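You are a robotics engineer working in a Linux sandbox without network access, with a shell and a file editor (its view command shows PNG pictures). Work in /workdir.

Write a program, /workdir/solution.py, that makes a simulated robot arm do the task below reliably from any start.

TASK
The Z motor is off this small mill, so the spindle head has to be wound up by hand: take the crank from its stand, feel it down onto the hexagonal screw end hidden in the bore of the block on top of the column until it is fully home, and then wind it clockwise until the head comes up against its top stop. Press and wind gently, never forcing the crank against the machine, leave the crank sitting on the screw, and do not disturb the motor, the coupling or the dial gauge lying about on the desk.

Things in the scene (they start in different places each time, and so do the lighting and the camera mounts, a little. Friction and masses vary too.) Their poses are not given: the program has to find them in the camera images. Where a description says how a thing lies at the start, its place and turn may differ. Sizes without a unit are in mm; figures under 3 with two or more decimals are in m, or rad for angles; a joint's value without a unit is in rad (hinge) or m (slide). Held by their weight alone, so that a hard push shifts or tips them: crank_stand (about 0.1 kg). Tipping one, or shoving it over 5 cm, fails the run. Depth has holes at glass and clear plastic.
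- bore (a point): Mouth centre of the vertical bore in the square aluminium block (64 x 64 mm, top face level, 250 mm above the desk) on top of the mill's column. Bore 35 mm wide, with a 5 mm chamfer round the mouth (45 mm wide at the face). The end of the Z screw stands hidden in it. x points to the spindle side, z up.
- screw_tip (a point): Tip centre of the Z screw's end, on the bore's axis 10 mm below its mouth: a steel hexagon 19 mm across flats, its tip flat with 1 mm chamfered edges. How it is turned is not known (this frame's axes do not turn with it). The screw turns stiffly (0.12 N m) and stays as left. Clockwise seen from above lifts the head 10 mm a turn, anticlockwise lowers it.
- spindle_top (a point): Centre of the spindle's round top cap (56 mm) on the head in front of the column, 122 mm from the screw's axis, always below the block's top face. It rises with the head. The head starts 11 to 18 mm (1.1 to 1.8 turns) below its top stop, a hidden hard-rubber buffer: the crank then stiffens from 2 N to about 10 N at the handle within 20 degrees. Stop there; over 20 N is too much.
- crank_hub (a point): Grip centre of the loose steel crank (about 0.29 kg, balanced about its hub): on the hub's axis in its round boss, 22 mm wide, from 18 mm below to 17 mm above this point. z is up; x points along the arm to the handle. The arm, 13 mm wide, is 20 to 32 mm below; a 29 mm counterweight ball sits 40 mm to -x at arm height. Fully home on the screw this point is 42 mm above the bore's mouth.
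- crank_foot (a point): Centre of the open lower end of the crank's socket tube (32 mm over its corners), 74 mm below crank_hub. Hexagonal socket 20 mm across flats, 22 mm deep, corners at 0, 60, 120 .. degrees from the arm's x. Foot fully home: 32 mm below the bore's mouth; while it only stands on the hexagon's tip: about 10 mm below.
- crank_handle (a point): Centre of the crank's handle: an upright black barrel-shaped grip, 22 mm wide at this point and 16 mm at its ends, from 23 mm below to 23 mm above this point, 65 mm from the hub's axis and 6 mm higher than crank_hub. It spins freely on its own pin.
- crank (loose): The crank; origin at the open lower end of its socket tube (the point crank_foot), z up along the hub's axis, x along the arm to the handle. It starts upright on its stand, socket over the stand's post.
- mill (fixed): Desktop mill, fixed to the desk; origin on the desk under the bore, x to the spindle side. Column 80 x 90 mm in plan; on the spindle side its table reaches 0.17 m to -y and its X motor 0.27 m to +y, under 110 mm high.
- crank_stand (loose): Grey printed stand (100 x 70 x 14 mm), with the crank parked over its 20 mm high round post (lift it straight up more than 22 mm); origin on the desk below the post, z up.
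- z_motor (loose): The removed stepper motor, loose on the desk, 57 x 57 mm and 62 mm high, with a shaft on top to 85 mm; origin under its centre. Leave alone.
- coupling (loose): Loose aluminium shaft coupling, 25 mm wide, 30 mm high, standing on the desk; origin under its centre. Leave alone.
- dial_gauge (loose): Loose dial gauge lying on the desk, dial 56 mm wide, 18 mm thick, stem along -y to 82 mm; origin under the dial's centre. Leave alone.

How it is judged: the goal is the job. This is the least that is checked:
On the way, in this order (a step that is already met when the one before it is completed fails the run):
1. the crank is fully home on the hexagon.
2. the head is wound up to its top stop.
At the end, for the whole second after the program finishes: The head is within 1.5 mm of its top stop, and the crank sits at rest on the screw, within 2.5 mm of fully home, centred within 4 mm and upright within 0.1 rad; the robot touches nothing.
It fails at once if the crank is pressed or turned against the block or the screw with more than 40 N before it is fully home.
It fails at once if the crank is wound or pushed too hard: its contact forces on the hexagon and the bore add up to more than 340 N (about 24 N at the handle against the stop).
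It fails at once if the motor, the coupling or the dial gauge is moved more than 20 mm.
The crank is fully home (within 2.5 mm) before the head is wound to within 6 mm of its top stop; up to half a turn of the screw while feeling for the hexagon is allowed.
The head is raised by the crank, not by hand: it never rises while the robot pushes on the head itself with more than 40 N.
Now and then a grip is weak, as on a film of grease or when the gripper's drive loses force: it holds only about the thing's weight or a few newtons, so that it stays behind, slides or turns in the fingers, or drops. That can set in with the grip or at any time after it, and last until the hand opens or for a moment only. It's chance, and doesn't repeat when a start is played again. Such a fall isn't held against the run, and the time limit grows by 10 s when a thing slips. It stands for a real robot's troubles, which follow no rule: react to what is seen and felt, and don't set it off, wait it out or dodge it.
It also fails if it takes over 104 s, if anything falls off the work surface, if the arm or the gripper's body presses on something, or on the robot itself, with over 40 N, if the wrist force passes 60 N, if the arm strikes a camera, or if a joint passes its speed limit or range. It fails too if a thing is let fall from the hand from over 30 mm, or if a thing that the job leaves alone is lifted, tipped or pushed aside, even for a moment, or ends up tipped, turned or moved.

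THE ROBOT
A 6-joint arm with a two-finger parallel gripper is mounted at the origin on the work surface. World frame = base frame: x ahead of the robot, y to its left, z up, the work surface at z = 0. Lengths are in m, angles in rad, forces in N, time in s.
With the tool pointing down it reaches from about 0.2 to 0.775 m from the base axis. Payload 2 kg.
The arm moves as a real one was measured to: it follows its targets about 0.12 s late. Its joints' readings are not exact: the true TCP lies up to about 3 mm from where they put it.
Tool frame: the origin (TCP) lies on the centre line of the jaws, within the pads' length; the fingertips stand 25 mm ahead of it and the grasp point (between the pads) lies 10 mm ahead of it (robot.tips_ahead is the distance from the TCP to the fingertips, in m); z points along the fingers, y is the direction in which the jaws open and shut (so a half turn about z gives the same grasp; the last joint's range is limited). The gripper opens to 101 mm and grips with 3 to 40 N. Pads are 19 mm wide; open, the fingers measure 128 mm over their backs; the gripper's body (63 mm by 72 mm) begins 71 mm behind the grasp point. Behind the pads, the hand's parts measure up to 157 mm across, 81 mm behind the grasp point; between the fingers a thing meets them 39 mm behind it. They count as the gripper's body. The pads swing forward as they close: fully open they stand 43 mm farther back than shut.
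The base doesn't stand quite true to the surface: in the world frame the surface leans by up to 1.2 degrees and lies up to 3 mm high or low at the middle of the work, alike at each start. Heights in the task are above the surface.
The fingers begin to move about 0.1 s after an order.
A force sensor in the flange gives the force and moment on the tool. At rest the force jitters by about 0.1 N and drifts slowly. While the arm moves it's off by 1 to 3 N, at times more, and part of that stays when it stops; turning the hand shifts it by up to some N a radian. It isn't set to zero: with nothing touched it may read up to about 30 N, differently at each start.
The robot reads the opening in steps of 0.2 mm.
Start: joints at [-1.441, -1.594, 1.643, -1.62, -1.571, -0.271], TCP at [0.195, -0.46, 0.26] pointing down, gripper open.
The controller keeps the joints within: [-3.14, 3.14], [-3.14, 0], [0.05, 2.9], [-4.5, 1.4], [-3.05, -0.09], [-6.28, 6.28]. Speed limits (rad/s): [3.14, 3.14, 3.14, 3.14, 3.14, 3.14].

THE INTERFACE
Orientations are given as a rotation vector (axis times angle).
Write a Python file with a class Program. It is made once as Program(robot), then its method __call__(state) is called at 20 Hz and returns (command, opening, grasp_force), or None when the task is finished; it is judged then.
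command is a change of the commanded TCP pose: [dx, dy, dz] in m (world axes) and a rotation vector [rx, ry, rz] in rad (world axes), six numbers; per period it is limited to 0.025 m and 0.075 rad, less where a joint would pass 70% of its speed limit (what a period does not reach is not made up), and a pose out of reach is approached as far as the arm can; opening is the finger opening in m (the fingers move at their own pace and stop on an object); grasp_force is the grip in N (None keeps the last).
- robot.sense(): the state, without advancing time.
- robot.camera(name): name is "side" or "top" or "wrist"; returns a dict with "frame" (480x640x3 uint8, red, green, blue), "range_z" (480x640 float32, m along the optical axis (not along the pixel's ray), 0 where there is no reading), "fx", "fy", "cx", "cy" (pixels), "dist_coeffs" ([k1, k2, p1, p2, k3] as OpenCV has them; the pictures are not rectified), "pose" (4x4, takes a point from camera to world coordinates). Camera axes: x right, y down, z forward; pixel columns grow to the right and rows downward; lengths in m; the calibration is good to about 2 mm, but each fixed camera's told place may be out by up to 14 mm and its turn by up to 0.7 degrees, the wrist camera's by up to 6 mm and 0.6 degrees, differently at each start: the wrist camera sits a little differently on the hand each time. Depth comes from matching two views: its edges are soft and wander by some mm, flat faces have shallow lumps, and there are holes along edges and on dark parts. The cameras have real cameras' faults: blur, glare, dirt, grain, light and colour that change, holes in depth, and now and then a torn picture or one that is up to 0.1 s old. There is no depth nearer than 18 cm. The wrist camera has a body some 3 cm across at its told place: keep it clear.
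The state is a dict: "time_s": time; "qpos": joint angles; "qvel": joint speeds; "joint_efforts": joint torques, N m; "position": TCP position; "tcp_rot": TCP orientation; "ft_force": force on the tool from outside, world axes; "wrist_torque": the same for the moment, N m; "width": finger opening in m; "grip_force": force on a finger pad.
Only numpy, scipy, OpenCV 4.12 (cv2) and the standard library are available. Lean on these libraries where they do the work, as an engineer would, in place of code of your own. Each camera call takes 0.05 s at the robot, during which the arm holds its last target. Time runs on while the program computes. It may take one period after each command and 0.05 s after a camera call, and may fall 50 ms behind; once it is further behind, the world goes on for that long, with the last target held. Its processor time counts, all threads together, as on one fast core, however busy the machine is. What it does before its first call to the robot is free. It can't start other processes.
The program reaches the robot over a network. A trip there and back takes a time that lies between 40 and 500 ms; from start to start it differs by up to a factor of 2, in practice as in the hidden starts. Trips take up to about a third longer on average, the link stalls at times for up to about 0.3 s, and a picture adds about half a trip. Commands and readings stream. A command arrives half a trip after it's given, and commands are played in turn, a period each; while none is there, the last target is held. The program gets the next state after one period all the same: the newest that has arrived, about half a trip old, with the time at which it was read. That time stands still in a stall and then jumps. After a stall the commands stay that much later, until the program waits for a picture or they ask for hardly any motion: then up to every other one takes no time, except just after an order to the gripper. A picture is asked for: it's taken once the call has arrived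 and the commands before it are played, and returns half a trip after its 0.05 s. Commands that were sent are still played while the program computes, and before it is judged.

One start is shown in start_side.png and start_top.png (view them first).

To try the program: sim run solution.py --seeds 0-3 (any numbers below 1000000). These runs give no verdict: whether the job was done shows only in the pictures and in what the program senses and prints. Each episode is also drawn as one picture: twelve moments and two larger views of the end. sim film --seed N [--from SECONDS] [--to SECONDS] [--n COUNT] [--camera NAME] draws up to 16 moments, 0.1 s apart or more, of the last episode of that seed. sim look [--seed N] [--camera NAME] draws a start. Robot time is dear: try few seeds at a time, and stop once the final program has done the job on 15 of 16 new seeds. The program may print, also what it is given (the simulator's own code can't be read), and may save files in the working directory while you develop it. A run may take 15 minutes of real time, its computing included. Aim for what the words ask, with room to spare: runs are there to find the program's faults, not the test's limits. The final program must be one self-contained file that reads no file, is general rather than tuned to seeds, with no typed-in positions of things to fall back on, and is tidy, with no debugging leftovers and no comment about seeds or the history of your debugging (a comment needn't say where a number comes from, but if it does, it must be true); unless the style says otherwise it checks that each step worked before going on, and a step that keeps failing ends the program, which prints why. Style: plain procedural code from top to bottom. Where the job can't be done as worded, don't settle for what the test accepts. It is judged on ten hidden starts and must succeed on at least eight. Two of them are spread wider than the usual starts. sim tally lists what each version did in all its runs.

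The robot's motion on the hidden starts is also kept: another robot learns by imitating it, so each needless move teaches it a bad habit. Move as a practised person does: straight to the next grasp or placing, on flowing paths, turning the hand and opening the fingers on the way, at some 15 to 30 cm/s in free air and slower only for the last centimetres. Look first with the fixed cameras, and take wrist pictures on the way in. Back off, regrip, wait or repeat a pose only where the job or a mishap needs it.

View /workdir/start_side.png

View /workdir/start_top.png

```bash
cd /workdir; ls -la; sim --help; sim run --help; nproc; python3 -c "import matplotlib; print(matplotlib.__version__)"
```

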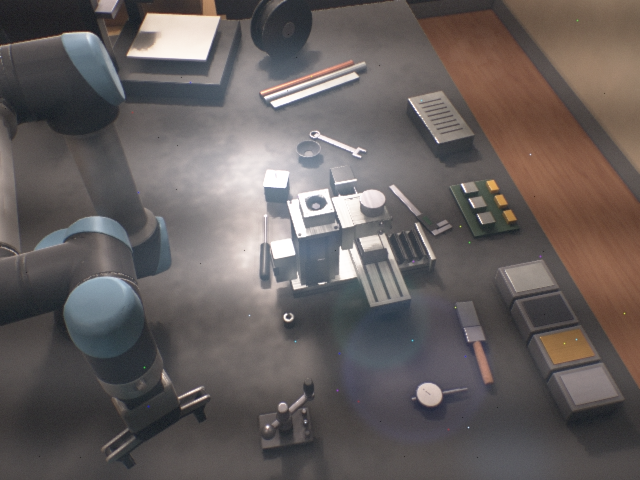

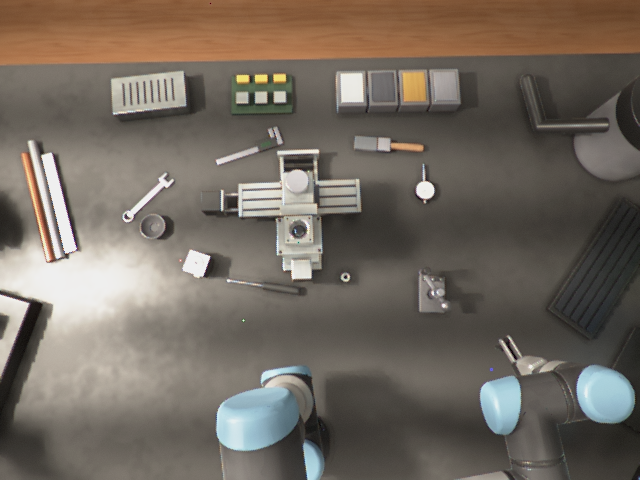

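```text
total 808
drwxr-xr-x  3 agent agent   4096 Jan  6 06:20 .
drwxr-xr-x 23 root  root    4096 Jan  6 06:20 ..
drwxr-xr-x  2 agent agent   4096 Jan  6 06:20 pics
-rw-r--r--  1 agent agent 428795 Jan  1  1970 start_side.png
-rw-r--r--  1 agent agent 382741 Jan  1  1970 start_top.png
usage: sim [-h] {run,look,film,tally} ...

positional arguments:
  {run,look,film,tally}

options:
  -h, --help            show this help message and exit
usage: sim run [-h] [--seeds SEEDS] [--film] program

positional arguments:
  program

options:
  -h, --help     show this help message and exit
  --seeds SEEDS
  --film
4
Traceback (most recent call last):
  File "<string>", line 1, in <module>
    import matplotlib; print(matplotlib.__version__)
    ^^^^^^^^^^^^^^^^^
ModuleNotFoundError: No module named 'matplotlib'
```

```bash
cd /workdir; sim look --help; sim film --help; for s in 0 1 2 3 4 5; do sim look --seed $s; done; ls pics
cat > grab.py <<'E'
import numpy as np, pickle, time, os
class Program:
    def __init__(s, robot):
        s.r=robot; s.n=0
    def __call__(s, st):
        d={'st':st}
        for c in ('top','side','wrist'):
            d[c]=s.r.camera(c); print(c, s.r.sense()['time_s'])
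        i=0
        while os.path.exists(f'data/g{i}.pkl'): i+=1
        pickle.dump(d,open(f'data/g{i}.pkl','wb'))
        print(i, st, s.r.tips_ahead, [a for a in dir(s.r) if a[0]!='_'])
        for c in ('top','side','wrist'):
            print(c,{k:v for k,v in d[c].items() if k not in('frame','range_z')})
        return None
E
mkdir -p data; sim run grab.py --seeds 0
```

```text
usage: sim look [-h] [--seed SEED] [--camera CAMERA]

options:
  -h, --help       show this help message and exit
  --seed SEED
  --camera CAMERA
usage: sim film [-h] [--seed SEED] [--from START] [--to STOP] [--n N]
                [--camera CAMERA]

options:
  -h, --help       show this help message and exit
  --seed SEED
  --from START
  --to STOP
  --n N
  --camera CAMERA
picture: /workdir/pics/look_1.png
picture: /workdir/pics/look_2.png
picture: /workdir/pics/look_3.png
picture: /workdir/pics/look_4.png
picture: /workdir/pics/look_5.png
picture: /workdir/pics/look_6.png
look_1.png
look_2.png
look_3.png
look_4.png
look_5.png
look_6.png
seed 0: ran (2.02 s)
  peaks (forces smoothed over 0.04 s; joint_speed as a share of its limit): {'wrist_N': 0.03, 'joint_speed': 0.0}
  printed:
    top 0.1833
    side 0.4167
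    wrist 0.6667
    0 {'time_s': 0.0, 'qpos': array([-1.44132 , -1.593912,  1.643424, -1.6203  , -1.5708  , -0.271344]), 'qvel': array([ 0.00095361, -0.00059075, -0.00219956, -0.00070149, -0.00139121,
           -0.00013742]), 'joint_efforts': array([-1.19739954e-01, -2.11878784e+01, -2.25354371e+01, -2.45669057e+00,
           -1.35910216e-02,  1.42827238e-02]), 'position': array([ 0.19507108, -0.46036057,  0.25998785]), 'tcp_rot': array([-2.61920134e+00,  1.73475195e+00,  1.29287764e-05]), 'ft_force': array([ 2.3061574 ,  4.07584646, -6.80429557]), 'wrist_torque': array([ 0.13169893, -0.01513471,  0.03661778]), 'grip_force': 0.0, 'width': 0.100744} 0.025 ['MotionError', 'camera', 'sense', 'tips_ahead']
    top {'fx': 461.82, 'fy': 461.82, 'cx': 319.5, 'cy': 239.5, 'dist_coeffs': array([-0.,  0.,  0.,  0.,  0.]), 'pose': array([[-0.01297837, -0.98211435,  0.18783761,  0.31827504],
           [-0.99988885,  0.01412568,  0.00477064, -0.07609581],
           [-0.00733865, -0.18775482, -0.98218851,  1.28570518],
           [ 0.        ,  0.        ,  0.        ,  1.        ]])}
    side {'fx': 606.6, 'fy': 606.6, 'cx': 328.2, 'cy': 243.1, 'dist_coeffs': array([0.0331, 0.    , 0.    , 0.    , 0.    ]), 'pose': array([[ 0.9738896 , -0.17596857,  0.14343681,  0.33928189],
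           [-0.22698785, -0.74378238,  0.62870048, -0.87731358],
           [-0.00394575, -0.64484326, -0.76430465,  1.14363994],
           [ 0.        ,  0.        ,  0.        ,  1.        ]])}
    wrist {'fx': 605.4, 'fy': 605.4, 'cx': 328.0, 'cy': 245.0, 'dist_coeffs': array([0.0334, 0.    , 0.    , 0.    , 0.    ]), 'pose': array([[-9.21374665e-01, -3.53833185e-01, -1.60844039e-01,
             2.44899553e-01],
           [-3.88675138e-01,  8.38134989e-01,  3.82702728e-01,
            -5.43370554e-01],
           [-6.03908504e-04,  4.15128677e-01, -9.09762506e-01,
             4.08471781e-01],
           [ 0.00000000e+00,  0.00000000e+00,  0.00000000e+00,
             1.00000000e+00]])}
1 run
```

```bash
cd /workdir; python3 -c "
import cv2,numpy as np
im=[cv2.imread(f'pics/look_{i}.png') for i in range(1,7)]
print(im[0].shape)
cv2.imwrite('pics/m.png',np.vstack([np.hstack(im[0:3]),np.hstack(im[3:6])]) if im[0].shape[1]<700 else np.vstack(im[:4]))
"; sim run grab.py --seeds 1-11 | grep -E "^seed|^    (top|side|wrist) [0-9]"
```

View /workdir/pics/m.png

```text
(480, 640, 3)
seed 1: ran (1.89 s)
    top 0.1583
    side 0.3583
    wrist 0.5417
seed 2: ran (2.18 s, 0.13 s of it while the program computed)
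    top 0.3167
    side 0.5667
    wrist 0.8167
seed 3: ran (1.97 s)
    top 0.1667
    side 0.3917
    wrist 0.6167
seed 4: ran (1.84 s)
    top 0.1333
    side 0.3083
    wrist 0.4917
seed 5: ran (2.19 s, 0.14 s of it while the program computed)
    top 0.1833
    side 0.575
    wrist 0.825
seed 6: ran (2.21 s, 0.08 s of it while the program computed)
    top 0.2833
    side 0.5583
    wrist 0.8333
seed 7: ran (1.98 s, 0.15 s of it while the program computed)
    top 0.2833
    side 0.4667
    wrist 0.6417
seed 8: ran (2.0 s)
    top 0.1833
    side 0.4083
    wrist 0.6417
seed 9: ran (1.88 s, 0.06 s of it while the program computed)
    top 0.1333
    side 0.3083
    wrist 0.4833
seed 10: ran (2.05 s)
    top 0.1833
    side 0.4333
    wrist 0.6833
seed 11: ran (1.91 s)
    top 0.15
    side 0.3583
    wrist 0.5583
```

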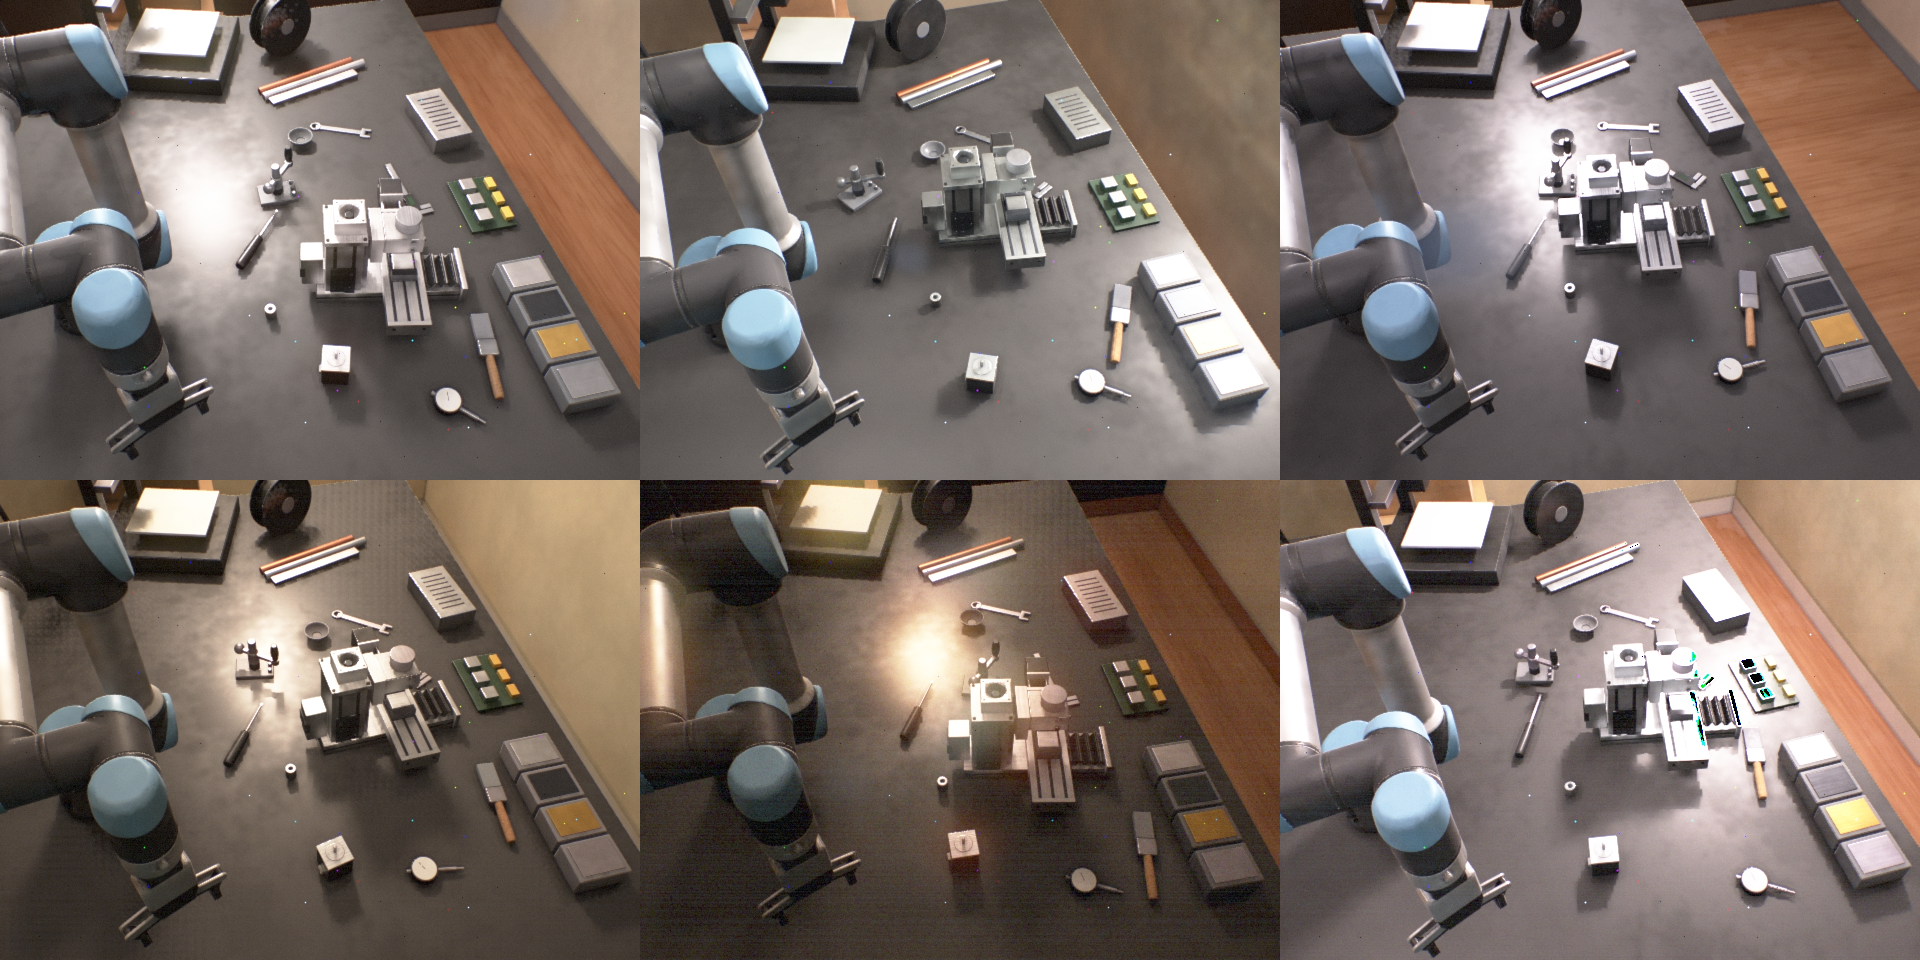

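```bash
cd /workdir; cat > v.py <<'E'
import numpy as np, cv2, pickle
def cloud(c):
    K=np.array([[c['fx'],0,c['cx']],[0,c['fy'],c['cy']],[0,0,1]])
    u,v=np.meshgrid(np.arange(640.),np.arange(480.))
    n=cv2.undistortPoints(np.stack([u,v],-1).reshape(-1,1,2),K,c['dist_coeffs']).reshape(480,640,2)
    z=c['range_z']; P=np.dstack([n*z[...,None],z])
    P=P@c['pose'][:3,:3].T+c['pose'][:3,3]; P[z<=0]=np.nan
    return P
def hm(P,lo=-.01,hi=.27):
    z=P[...,2]; im=cv2.applyColorMap(np.clip(np.nan_to_num((z-lo)/(hi-lo))*255,0,255).astype(np.uint8),cv2.COLORMAP_TURBO); im[np.isnan(z)]=0
    return im
E
python3 -c "
from v import *
rows=[]
for i in range(6):
    d=pickle.load(open(f'data/g{i}.pkl','rb'))
    P=cloud(d['top']);S=cloud(d['side'])
    a=np.hstack([d['top']['frame'][120:380,120:520,::-1],hm(P)[120:380,120:520],hm(S)[110:370,150:550]])
    rows.append(cv2.resize(a,None,fx=1.5,fy=1.5,interpolation=cv2.INTER_NEAREST))
cv2.imwrite('pics/m.png',np.vstack(rows[:4]))
d=pickle.load(open(f'data/g0.pkl','rb'));cv2.imwrite('pics/w.png',np.hstack([d['wrist']['frame'][...,::-1],hm(cloud(d['wrist']),-.02,.02),hm(cloud(d['top']),-.03,.03)]))
from scipy.spatial.transform import Rotation as R
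for i in range(4):
    d=pickle.load(open(f'data/g{i}.pkl','rb'))
    T=np.eye(4);T[:3,:3]=R.from_rotvec(d['st']['tcp_rot']).as_matrix();T[:3,3]=d['st']['position']
    print((np.linalg.inv(T)@d['wrist']['pose']).round(4))
print(T)
"
```

View /workdir/pics/m.png

View /workdir/pics/w.png

```text
[[-1.600e-03 -9.098e-01 -4.151e-01  9.590e-02]
 [ 1.000e+00 -1.200e-03 -1.200e-03 -1.350e-02]
 [ 6.000e-04 -4.151e-01  9.098e-01 -1.485e-01]
 [ 0.000e+00  0.000e+00  0.000e+00  1.000e+00]]
[[-1.600e-03 -9.098e-01 -4.151e-01  9.590e-02]
 [ 1.000e+00 -1.200e-03 -1.200e-03 -1.350e-02]
 [ 6.000e-04 -4.151e-01  9.098e-01 -1.485e-01]
 [ 0.000e+00  0.000e+00  0.000e+00  1.000e+00]]
[[-1.600e-03 -9.098e-01 -4.151e-01  9.590e-02]
 [ 1.000e+00 -1.200e-03 -1.200e-03 -1.350e-02]
 [ 6.000e-04 -4.151e-01  9.098e-01 -1.485e-01]
 [ 0.000e+00  0.000e+00  0.000e+00  1.000e+00]]
[[-1.600e-03 -9.098e-01 -4.151e-01  9.590e-02]
 [ 1.000e+00 -1.200e-03 -1.200e-03 -1.350e-02]
 [ 6.000e-04 -4.151e-01  9.098e-01 -1.485e-01]
 [ 0.000e+00  0.000e+00  0.000e+00  1.000e+00]]
[[ 3.90151684e-01 -9.20750598e-01  1.90812782e-05  1.95090784e-01]
 [-9.20750598e-01 -3.90151684e-01  1.08820461e-05 -4.60365040e-01]
 [-2.57505763e-06 -2.18147469e-05 -1.00000000e+00  2.59988087e-01]
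 [ 0.00000000e+00  0.00000000e+00  0.00000000e+00  1.00000000e+00]]
```

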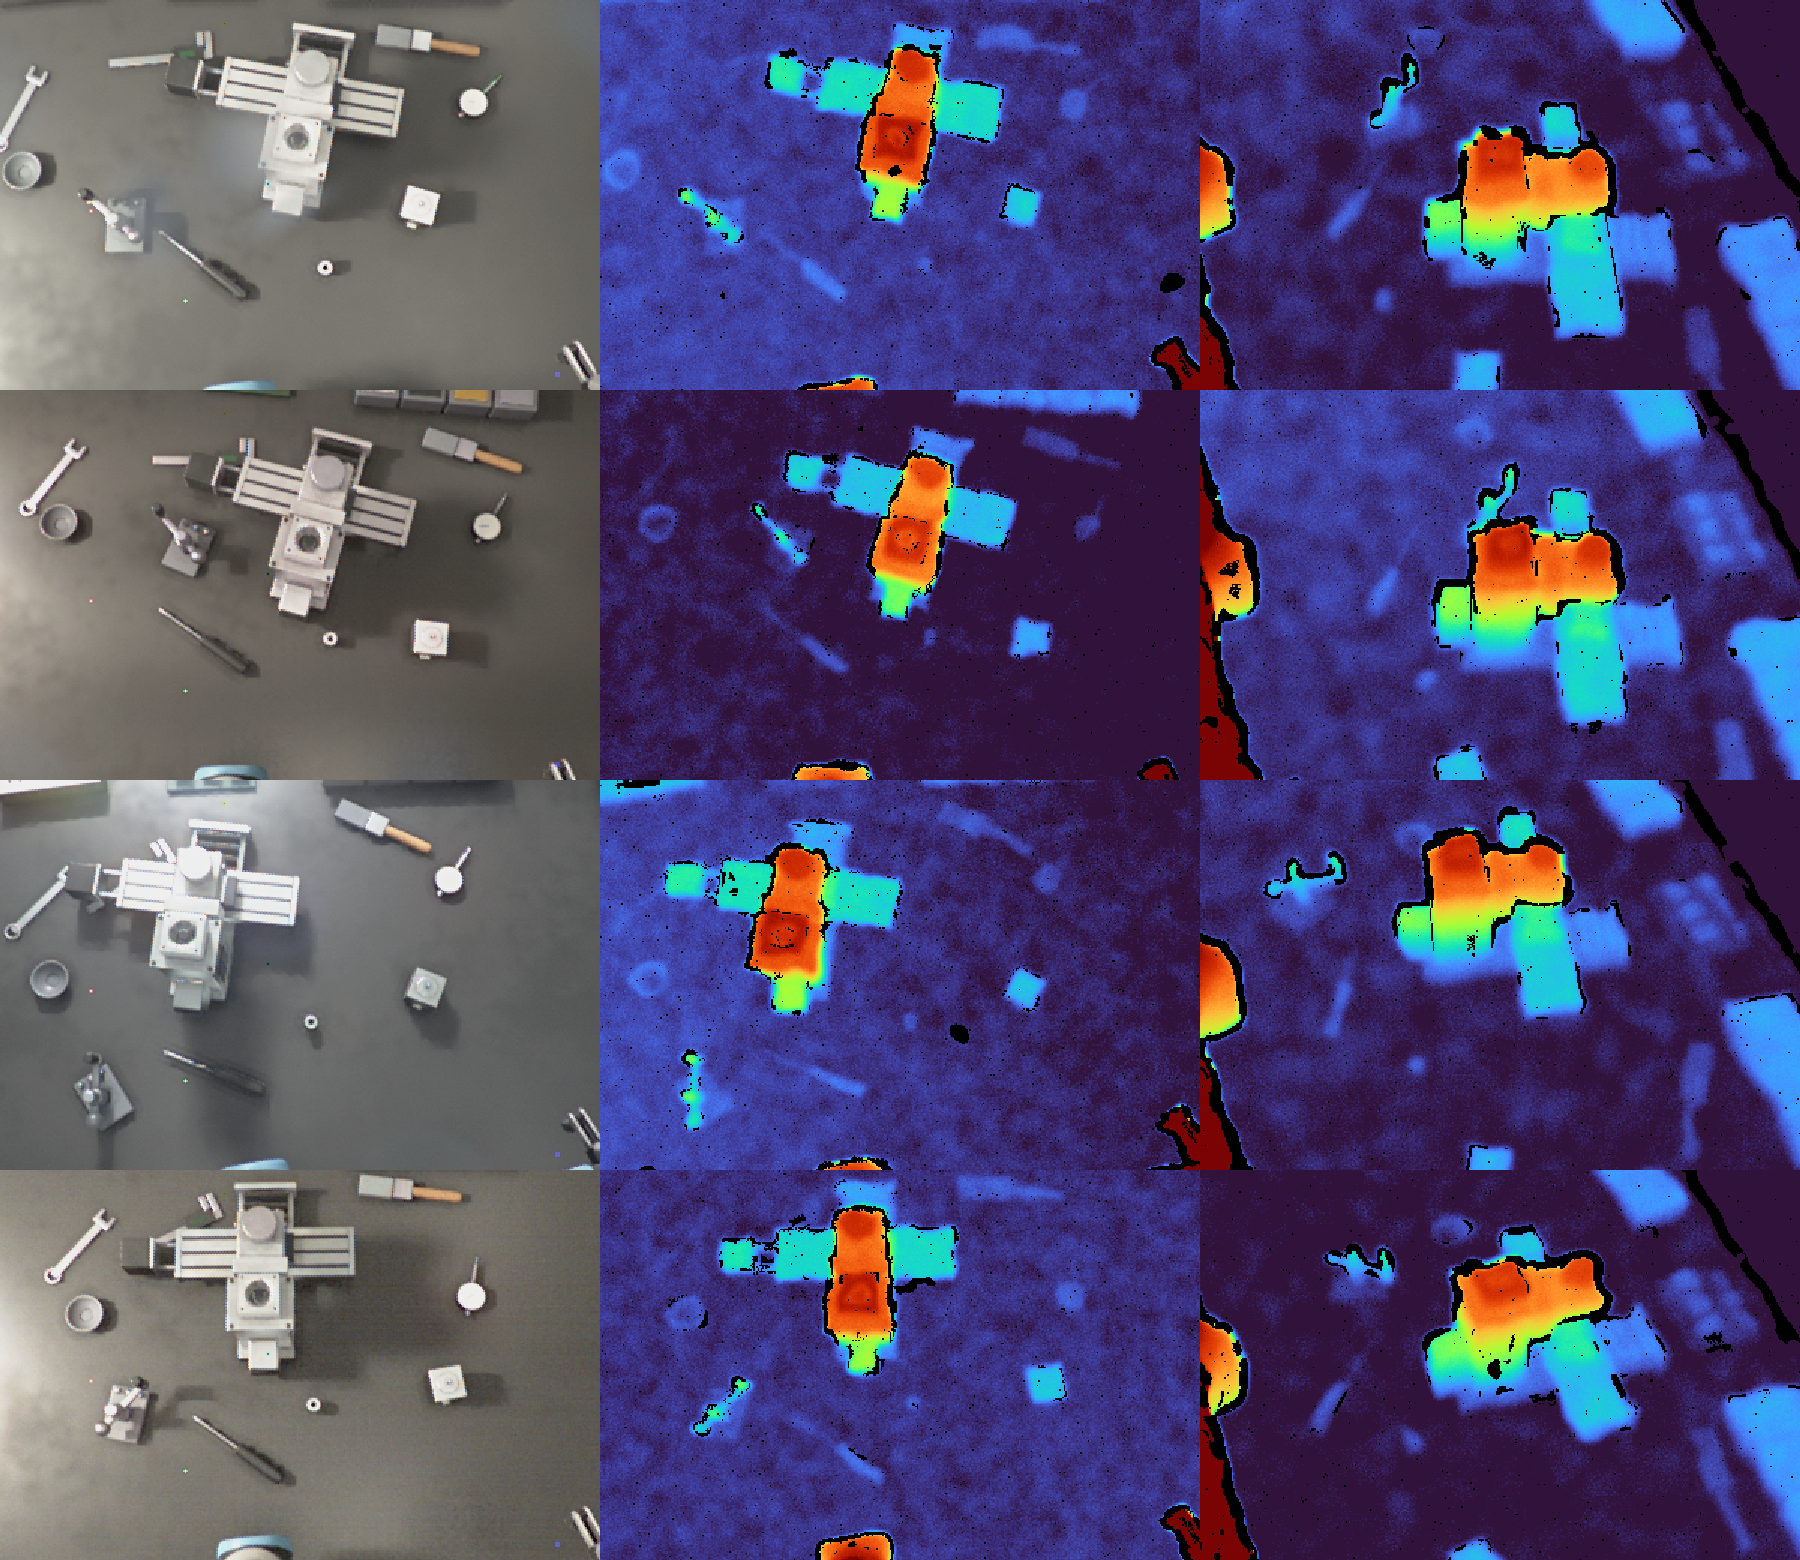

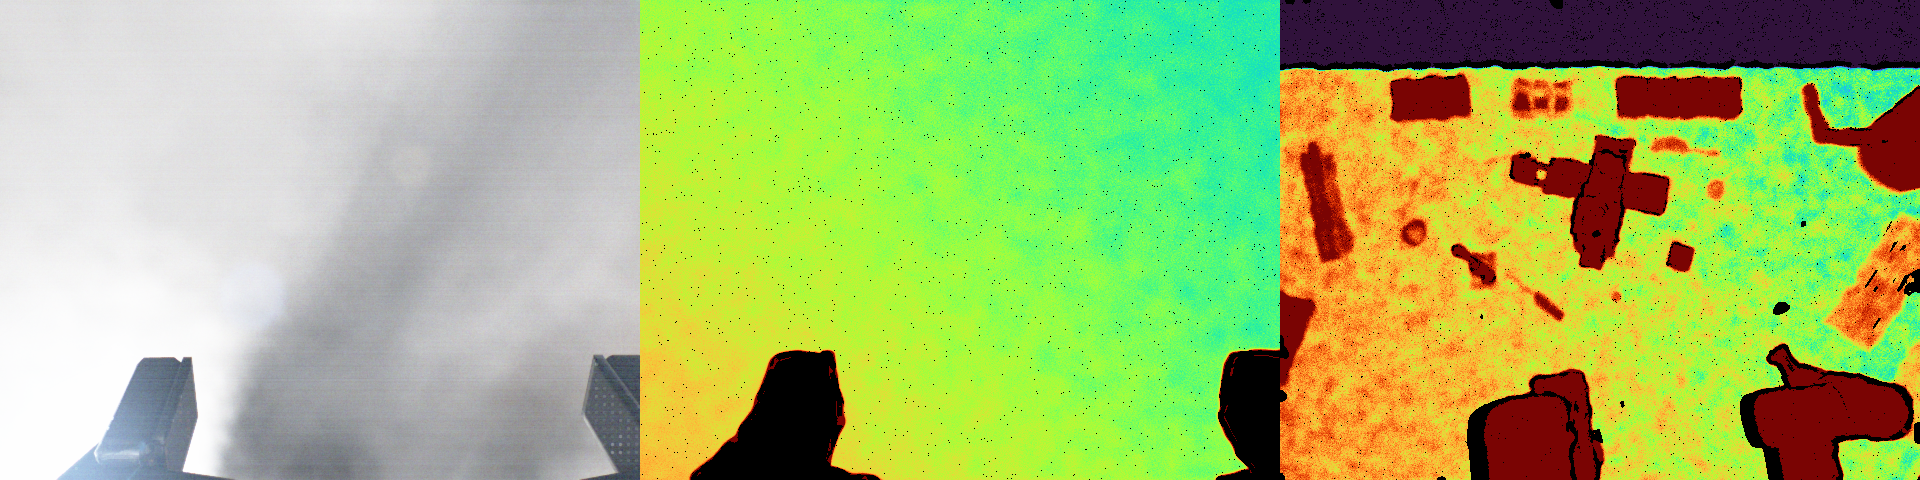

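```bash
cd /workdir; python3 -c "
from v import *
ims=[]
for i in range(12):
    d=pickle.load(open(f'data/g{i}.pkl','rb'))
    f=d['wrist']['frame'][300:,:,::-1].copy()
    m=cv2.morphologyEx((d['wrist']['range_z'][300:]==0).astype(np.uint8),cv2.MORPH_OPEN,np.ones((3,3)))
    cs,_=cv2.findContours(m,cv2.RETR_LIST,cv2.CHAIN_APPROX_NONE); cv2.drawContours(f,cs,-1,(0,0,255),1)
    ims.append(f)
    out=[]
    for c in ('top','side','wrist'):
        P=cloud(d[c])[::4,::4].reshape(-1,3); P=P[np.isfinite(P[:,2])]
        P=P[(np.hypot(P[:,0]-.4,P[:,1])<.6)&(abs(P[:,2])<.04)]
        A=np.c_[P[:,0]-.4,P[:,1],np.ones(len(P))];k=np.ones(len(P),bool)
        for t in (.02,.01,.006,.005,.005):
            w=np.linalg.lstsq(A[k],P[k,2],rcond=None)[0];k=abs(A@w-P[:,2])<t
        out+=list(w*1000)
    print(np.round(out,1), d['st']['ft_force'].round(1), d['st']['wrist_torque'].round(2),d['st']['width'])
cv2.imwrite('pics/m.png',np.vstack([np.hstack(ims[i:i+3]) for i in range(0,12,3)]))
"
```

View /workdir/pics/m.png

```text
[-3.1 10.7  5.7 -9.6 13.6 -5.6 10.1 18.7  8.6] [ 2.3  4.1 -6.8] [ 0.13 -0.02  0.04] 0.100744
[-3.5 10.1 -9.9 -6.5 15.   1.1  4.1 17.6 -0.6] [-5.2 -0.6 -1.5] [-0.03  0.14  0.05] 0.100744
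[-2.8 18.6  2.8 -5.8  5.5 -4.3  4.1 17.   9.3] [ 0.5 -4.1 -1.8] [0.02 0.01 0.  ] 0.100744
[ -1.4   0.1   2.1   2.5  -0.5 -10.5   6.   18.    6.8] [2.  0.2 0.5] [-0.01 -0.03  0.02] 0.100744
[ 5.2 10.7  5.4 10.2 14.1  3.1 -1.8 11.5  2.9] [-0.2 -1.4 -5.9] [ 0.04 -0.09  0.02] 0.100744
[-0.6  9.5 -4.4  1.8 16.  12.   1.5 13.1  1.1] [ 0.8 -4.7 -1. ] [-0.34 -0.03 -0.13] 0.100744
[ 1.5 -0.3  2.5  8.3  8.3  0.6  4.8 18.3  9.9] [-2.   5.5  0.6] [ 0.17  0.07 -0.17] 0.100744
[ 8.4  7.8  0.8  0.3  8.6  0.8 -0.6 18.8  7.4] [ 1.2 -3.9  0.4] [-0.08 -0.04 -0.05] 0.100744
[-0.5  7.8  6.  -3.1  3.6  2.  -3.4 12.8  3.4] [-0.2 -0.   3.6] [ 0.05 -0.01  0.  ] 0.100744
[ 1.5  6.7  7.4 -4.5 18.5 -4.2  3.3  7.4  3.2] [-2.1 -1.4 -2.8] [-0.04 -0.    0.03] 0.100744
[-6.8  7.1  1.2  1.1 12.2 11.3 -5.8 12.1  1.6] [-3.3  2.2 -2.6] [ 0.02 -0.   -0.02] 0.100744
[-2.6 17.2 -0.7 -5.2 17.8 12.7  7.8 16.1  4.7] [1.5 7.2 4.2] [-0.11  0.18 -0.26] 0.100744
```

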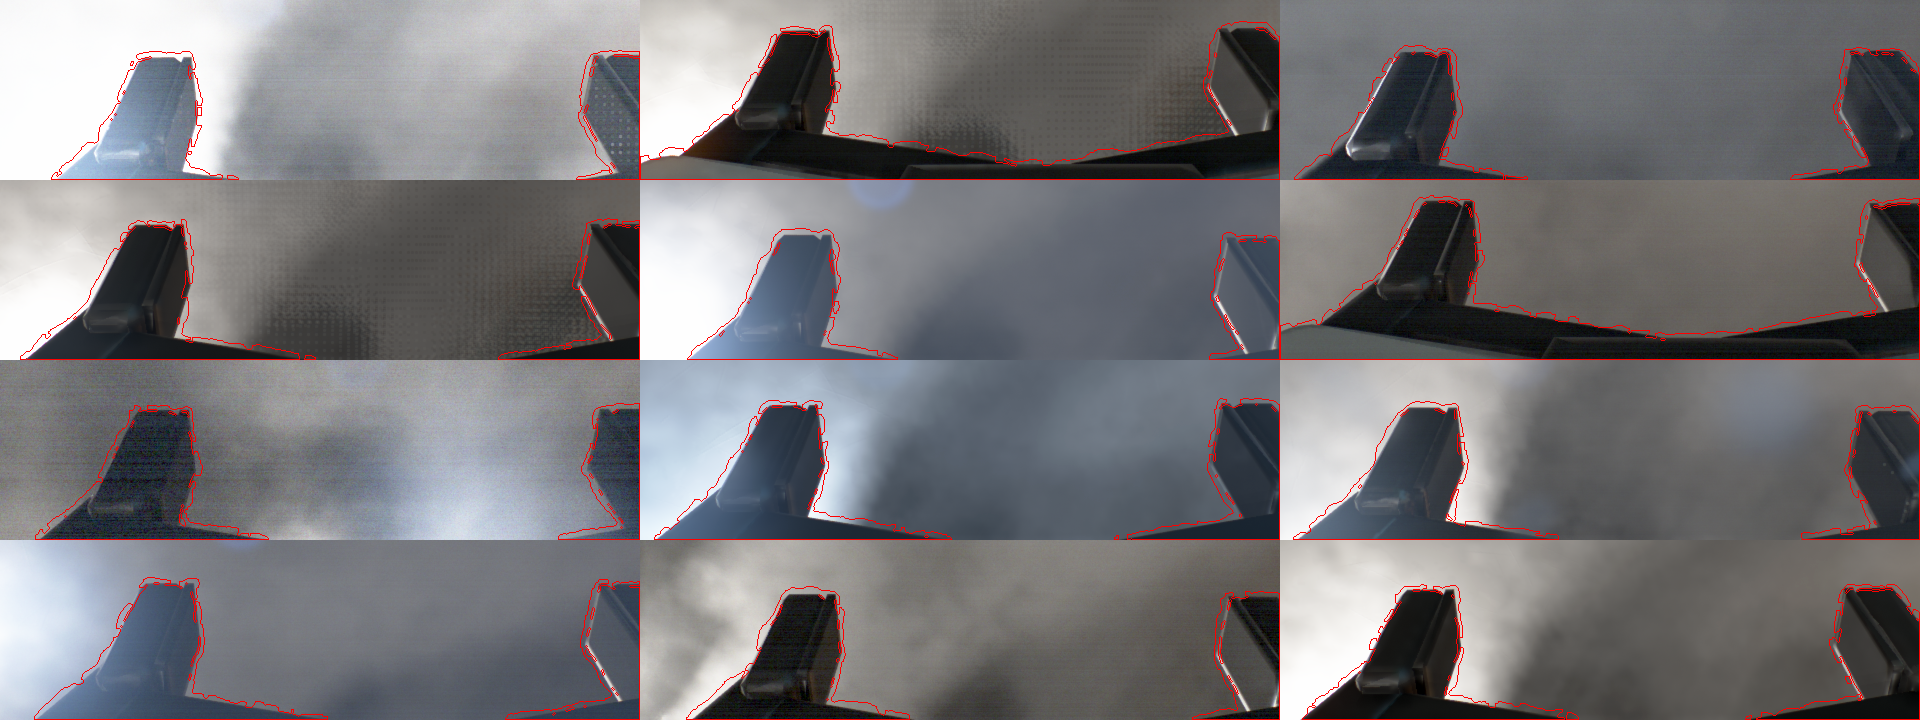

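```bash
cd /workdir; cat > c1.py <<'E'
from v import *
import time
from scipy import ndimage
def plane(P):
    P=P[::6,::6].reshape(-1,3); P=P[np.isfinite(P[:,2])]
    P=P[(np.hypot(P[:,0],P[:,1])<.85)&(abs(P[:,2])<.04)]
    A=np.c_[P[:,:2],np.ones(len(P))];k=np.ones(len(P),bool)
    for t in (.02,.01,.006,.005,.005):
        w=np.linalg.lstsq(A[k],P[k,2],rcond=None)[0];k=abs(A@w-P[:,2])<t
    return w
CELL=.004
def ortho(P,w):
    Q=P.reshape(-1,3);Q=Q[np.isfinite(Q[:,2])]
    h=Q[:,2]-Q[:,:2]@w[:2]-w[2]
    i=np.round(Q[:,0]/CELL).astype(int);j=np.round((Q[:,1]+.6)/CELL).astype(int)
    k=(i>=0)&(i<200)&(j>=0)&(j<300)
    H=np.full((200,300),-1.,np.float32);np.maximum.at(H,(i[k],j[k]),h[k].astype(np.float32))
    return H
if __name__=='__main__':
  ims=[]
  for s in range(12):
    d=pickle.load(open(f'data/g{s}.pkl','rb'))
    P=cloud(d['top']);w=plane(P);H=ortho(P,w)
    im=cv2.applyColorMap(np.clip(H/.27*255,0,255).astype(np.uint8),cv2.COLORMAP_TURBO);im[H<-.5]=0
    ims.append(cv2.resize(im[::-1,::-1],None,fx=2,fy=2,interpolation=0))
    if s==3:
        np.set_printoptions(linewidth=250,threshold=100000)
        i,j=np.unravel_index(np.argmax(cv2.blur(np.where((H>.24)&(H<.27),1.,0),(15,15))[70:]),(130,300));i+=70
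        print((H[i-30:i+44:2,j-16:j+17:2]*1000).astype(int))
  cv2.imwrite('pics/m.png',np.vstack([np.hstack(ims[i:i+3]) for i in range(0,12,3)]))
E
python3 c1.py
```

View /workdir/pics/m.png

```text
[[    1    -1     2     2     5    -2    -4    -1     0     0     1     0    -2     1     0     1     5]
 [    3     1    -2     4    10     2     4     7     9     6     3    -2     2    -3     0     0    -1]
 [    4    -1     4     5     6    10   121   110   104   108    98    60    -1     0     1    -1     0]
 [    0     4     4     6     8   117   135   135   123   122   115 -1000    31     3    -6    -3     1]
 [    2     0     5     0    22   118   130   126   124   121   105 -1000    33     9     1    -2    -1]
 [    9     2     3     0    30   109   130   128   126   120   108 -1000    47    22     4     1     5]
 [    5    19    26    34    45   117   132   125   122   121 -1000 -1000    45    33    25     6     1]
 [   13    28    41    40    56   125   129   125   123   119   114 -1000    50    37    31    12     7]
 [   13    30    44   122   133   134   187   211   203   198   171   129   195    63    31    13     2]
 [   12    35   217   215   209   216   212   211   214   212   213   213   208   214   203    20    -2]
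 [    7   180   217   214   214   213   213   218   217   213   216   214   215   206   192    47     4]
 [   14   178   211   216   234   241   234   229   231   227   228   236   226   214   194 -1000 -1000]
 [   17 -1000   207   218   248   252   251   250   249   248   251   251   231   216   211 -1000 -1000]
 [   21 -1000   203   217   239   251   242   241   239   236   244   250   240   219   217 -1000 -1000]
 [   18    72   194   217   235   246   232   238   238   235   236   250   239   218   209 -1000 -1000]
 [    6    68 -1000   213   237   243   230   239   240   234   248   248   229   215   214 -1000 -1000]
 [    1 -1000 -1000   211   232   251   237   236   229   243   252   243   224   214   204 -1000 -1000]
 [    9 -1000 -1000   208   225   245   252   248   247   250   252   235   221   212 -1000 -1000 -1000]
 [    7 -1000 -1000   216 -1000   247   252   250   245   245   249   237   220   209 -1000 -1000 -1000]
 [   10 -1000   201   207 -1000   235   238   242   234   233   237   235   217   199 -1000 -1000 -1000]
 [   15    40   183   203   211   220   225   225   220 -1000   217   222   216   193   169 -1000 -1000]
 [   11    34 -1000   212   211   209   214   217   211   211   214   210   215   209   157 -1000 -1000]
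 [    7    45 -1000   207   208   209   211   215   215   210   210   215   213   211   180   129 -1000]
 [-1000 -1000 -1000   203   207   207   211   214   213   209   208   209   211   211 -1000 -1000 -1000]
 [-1000    84 -1000   199   202   202   207   214   210   207   207   208   206 -1000 -1000 -1000    82]
 [   65    79 -1000   197   204   205   207   208   206   207   205   208   207   196 -1000 -1000 -1000]
 [   69    78 -1000   191   199   206   210   208   207   212   208   210   206   196 -1000 -1000   115]
 [   76    90   121   192   203   208   206   209   233   234   219   211   206   188 -1000 -1000 -1000]
 [   77    87   118   179   200   212   229   235   240   239   237   223   207   190 -1000 -1000    98]
 [   75    92   121   168   196   219   235   238   236   238   235   235   216   185 -1000 -1000    85]
 [   77    93   117 -1000   199   227   234   238   240   238   238   238   230   211 -1000    99    82]
 [   75    91   109 -1000   202   224   229   232   237   239   238   231 -1000   208 -1000 -1000    80]
 [   76    95   104   123   198   212   217   225   229   236   234   230   222 -1000 -1000 -1000    81]
 [   71    88   105   121   195   202 -1000   212 -1000 -1000   222 -1000   207 -1000 -1000   114    81]
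 [   74    83    92 -1000   175   189 -1000 -1000 -1000 -1000   205 -1000   193 -1000 -1000 -1000    84]
 [   72    75    82 -1000   168 -1000 -1000 -1000 -1000 -1000 -1000 -1000   173 -1000 -1000 -1000    76]
 [   67    63 -1000 -1000 -1000 -1000   155 -1000 -1000 -1000 -1000 -1000 -1000 -1000 -1000 -1000 -1000]]
```

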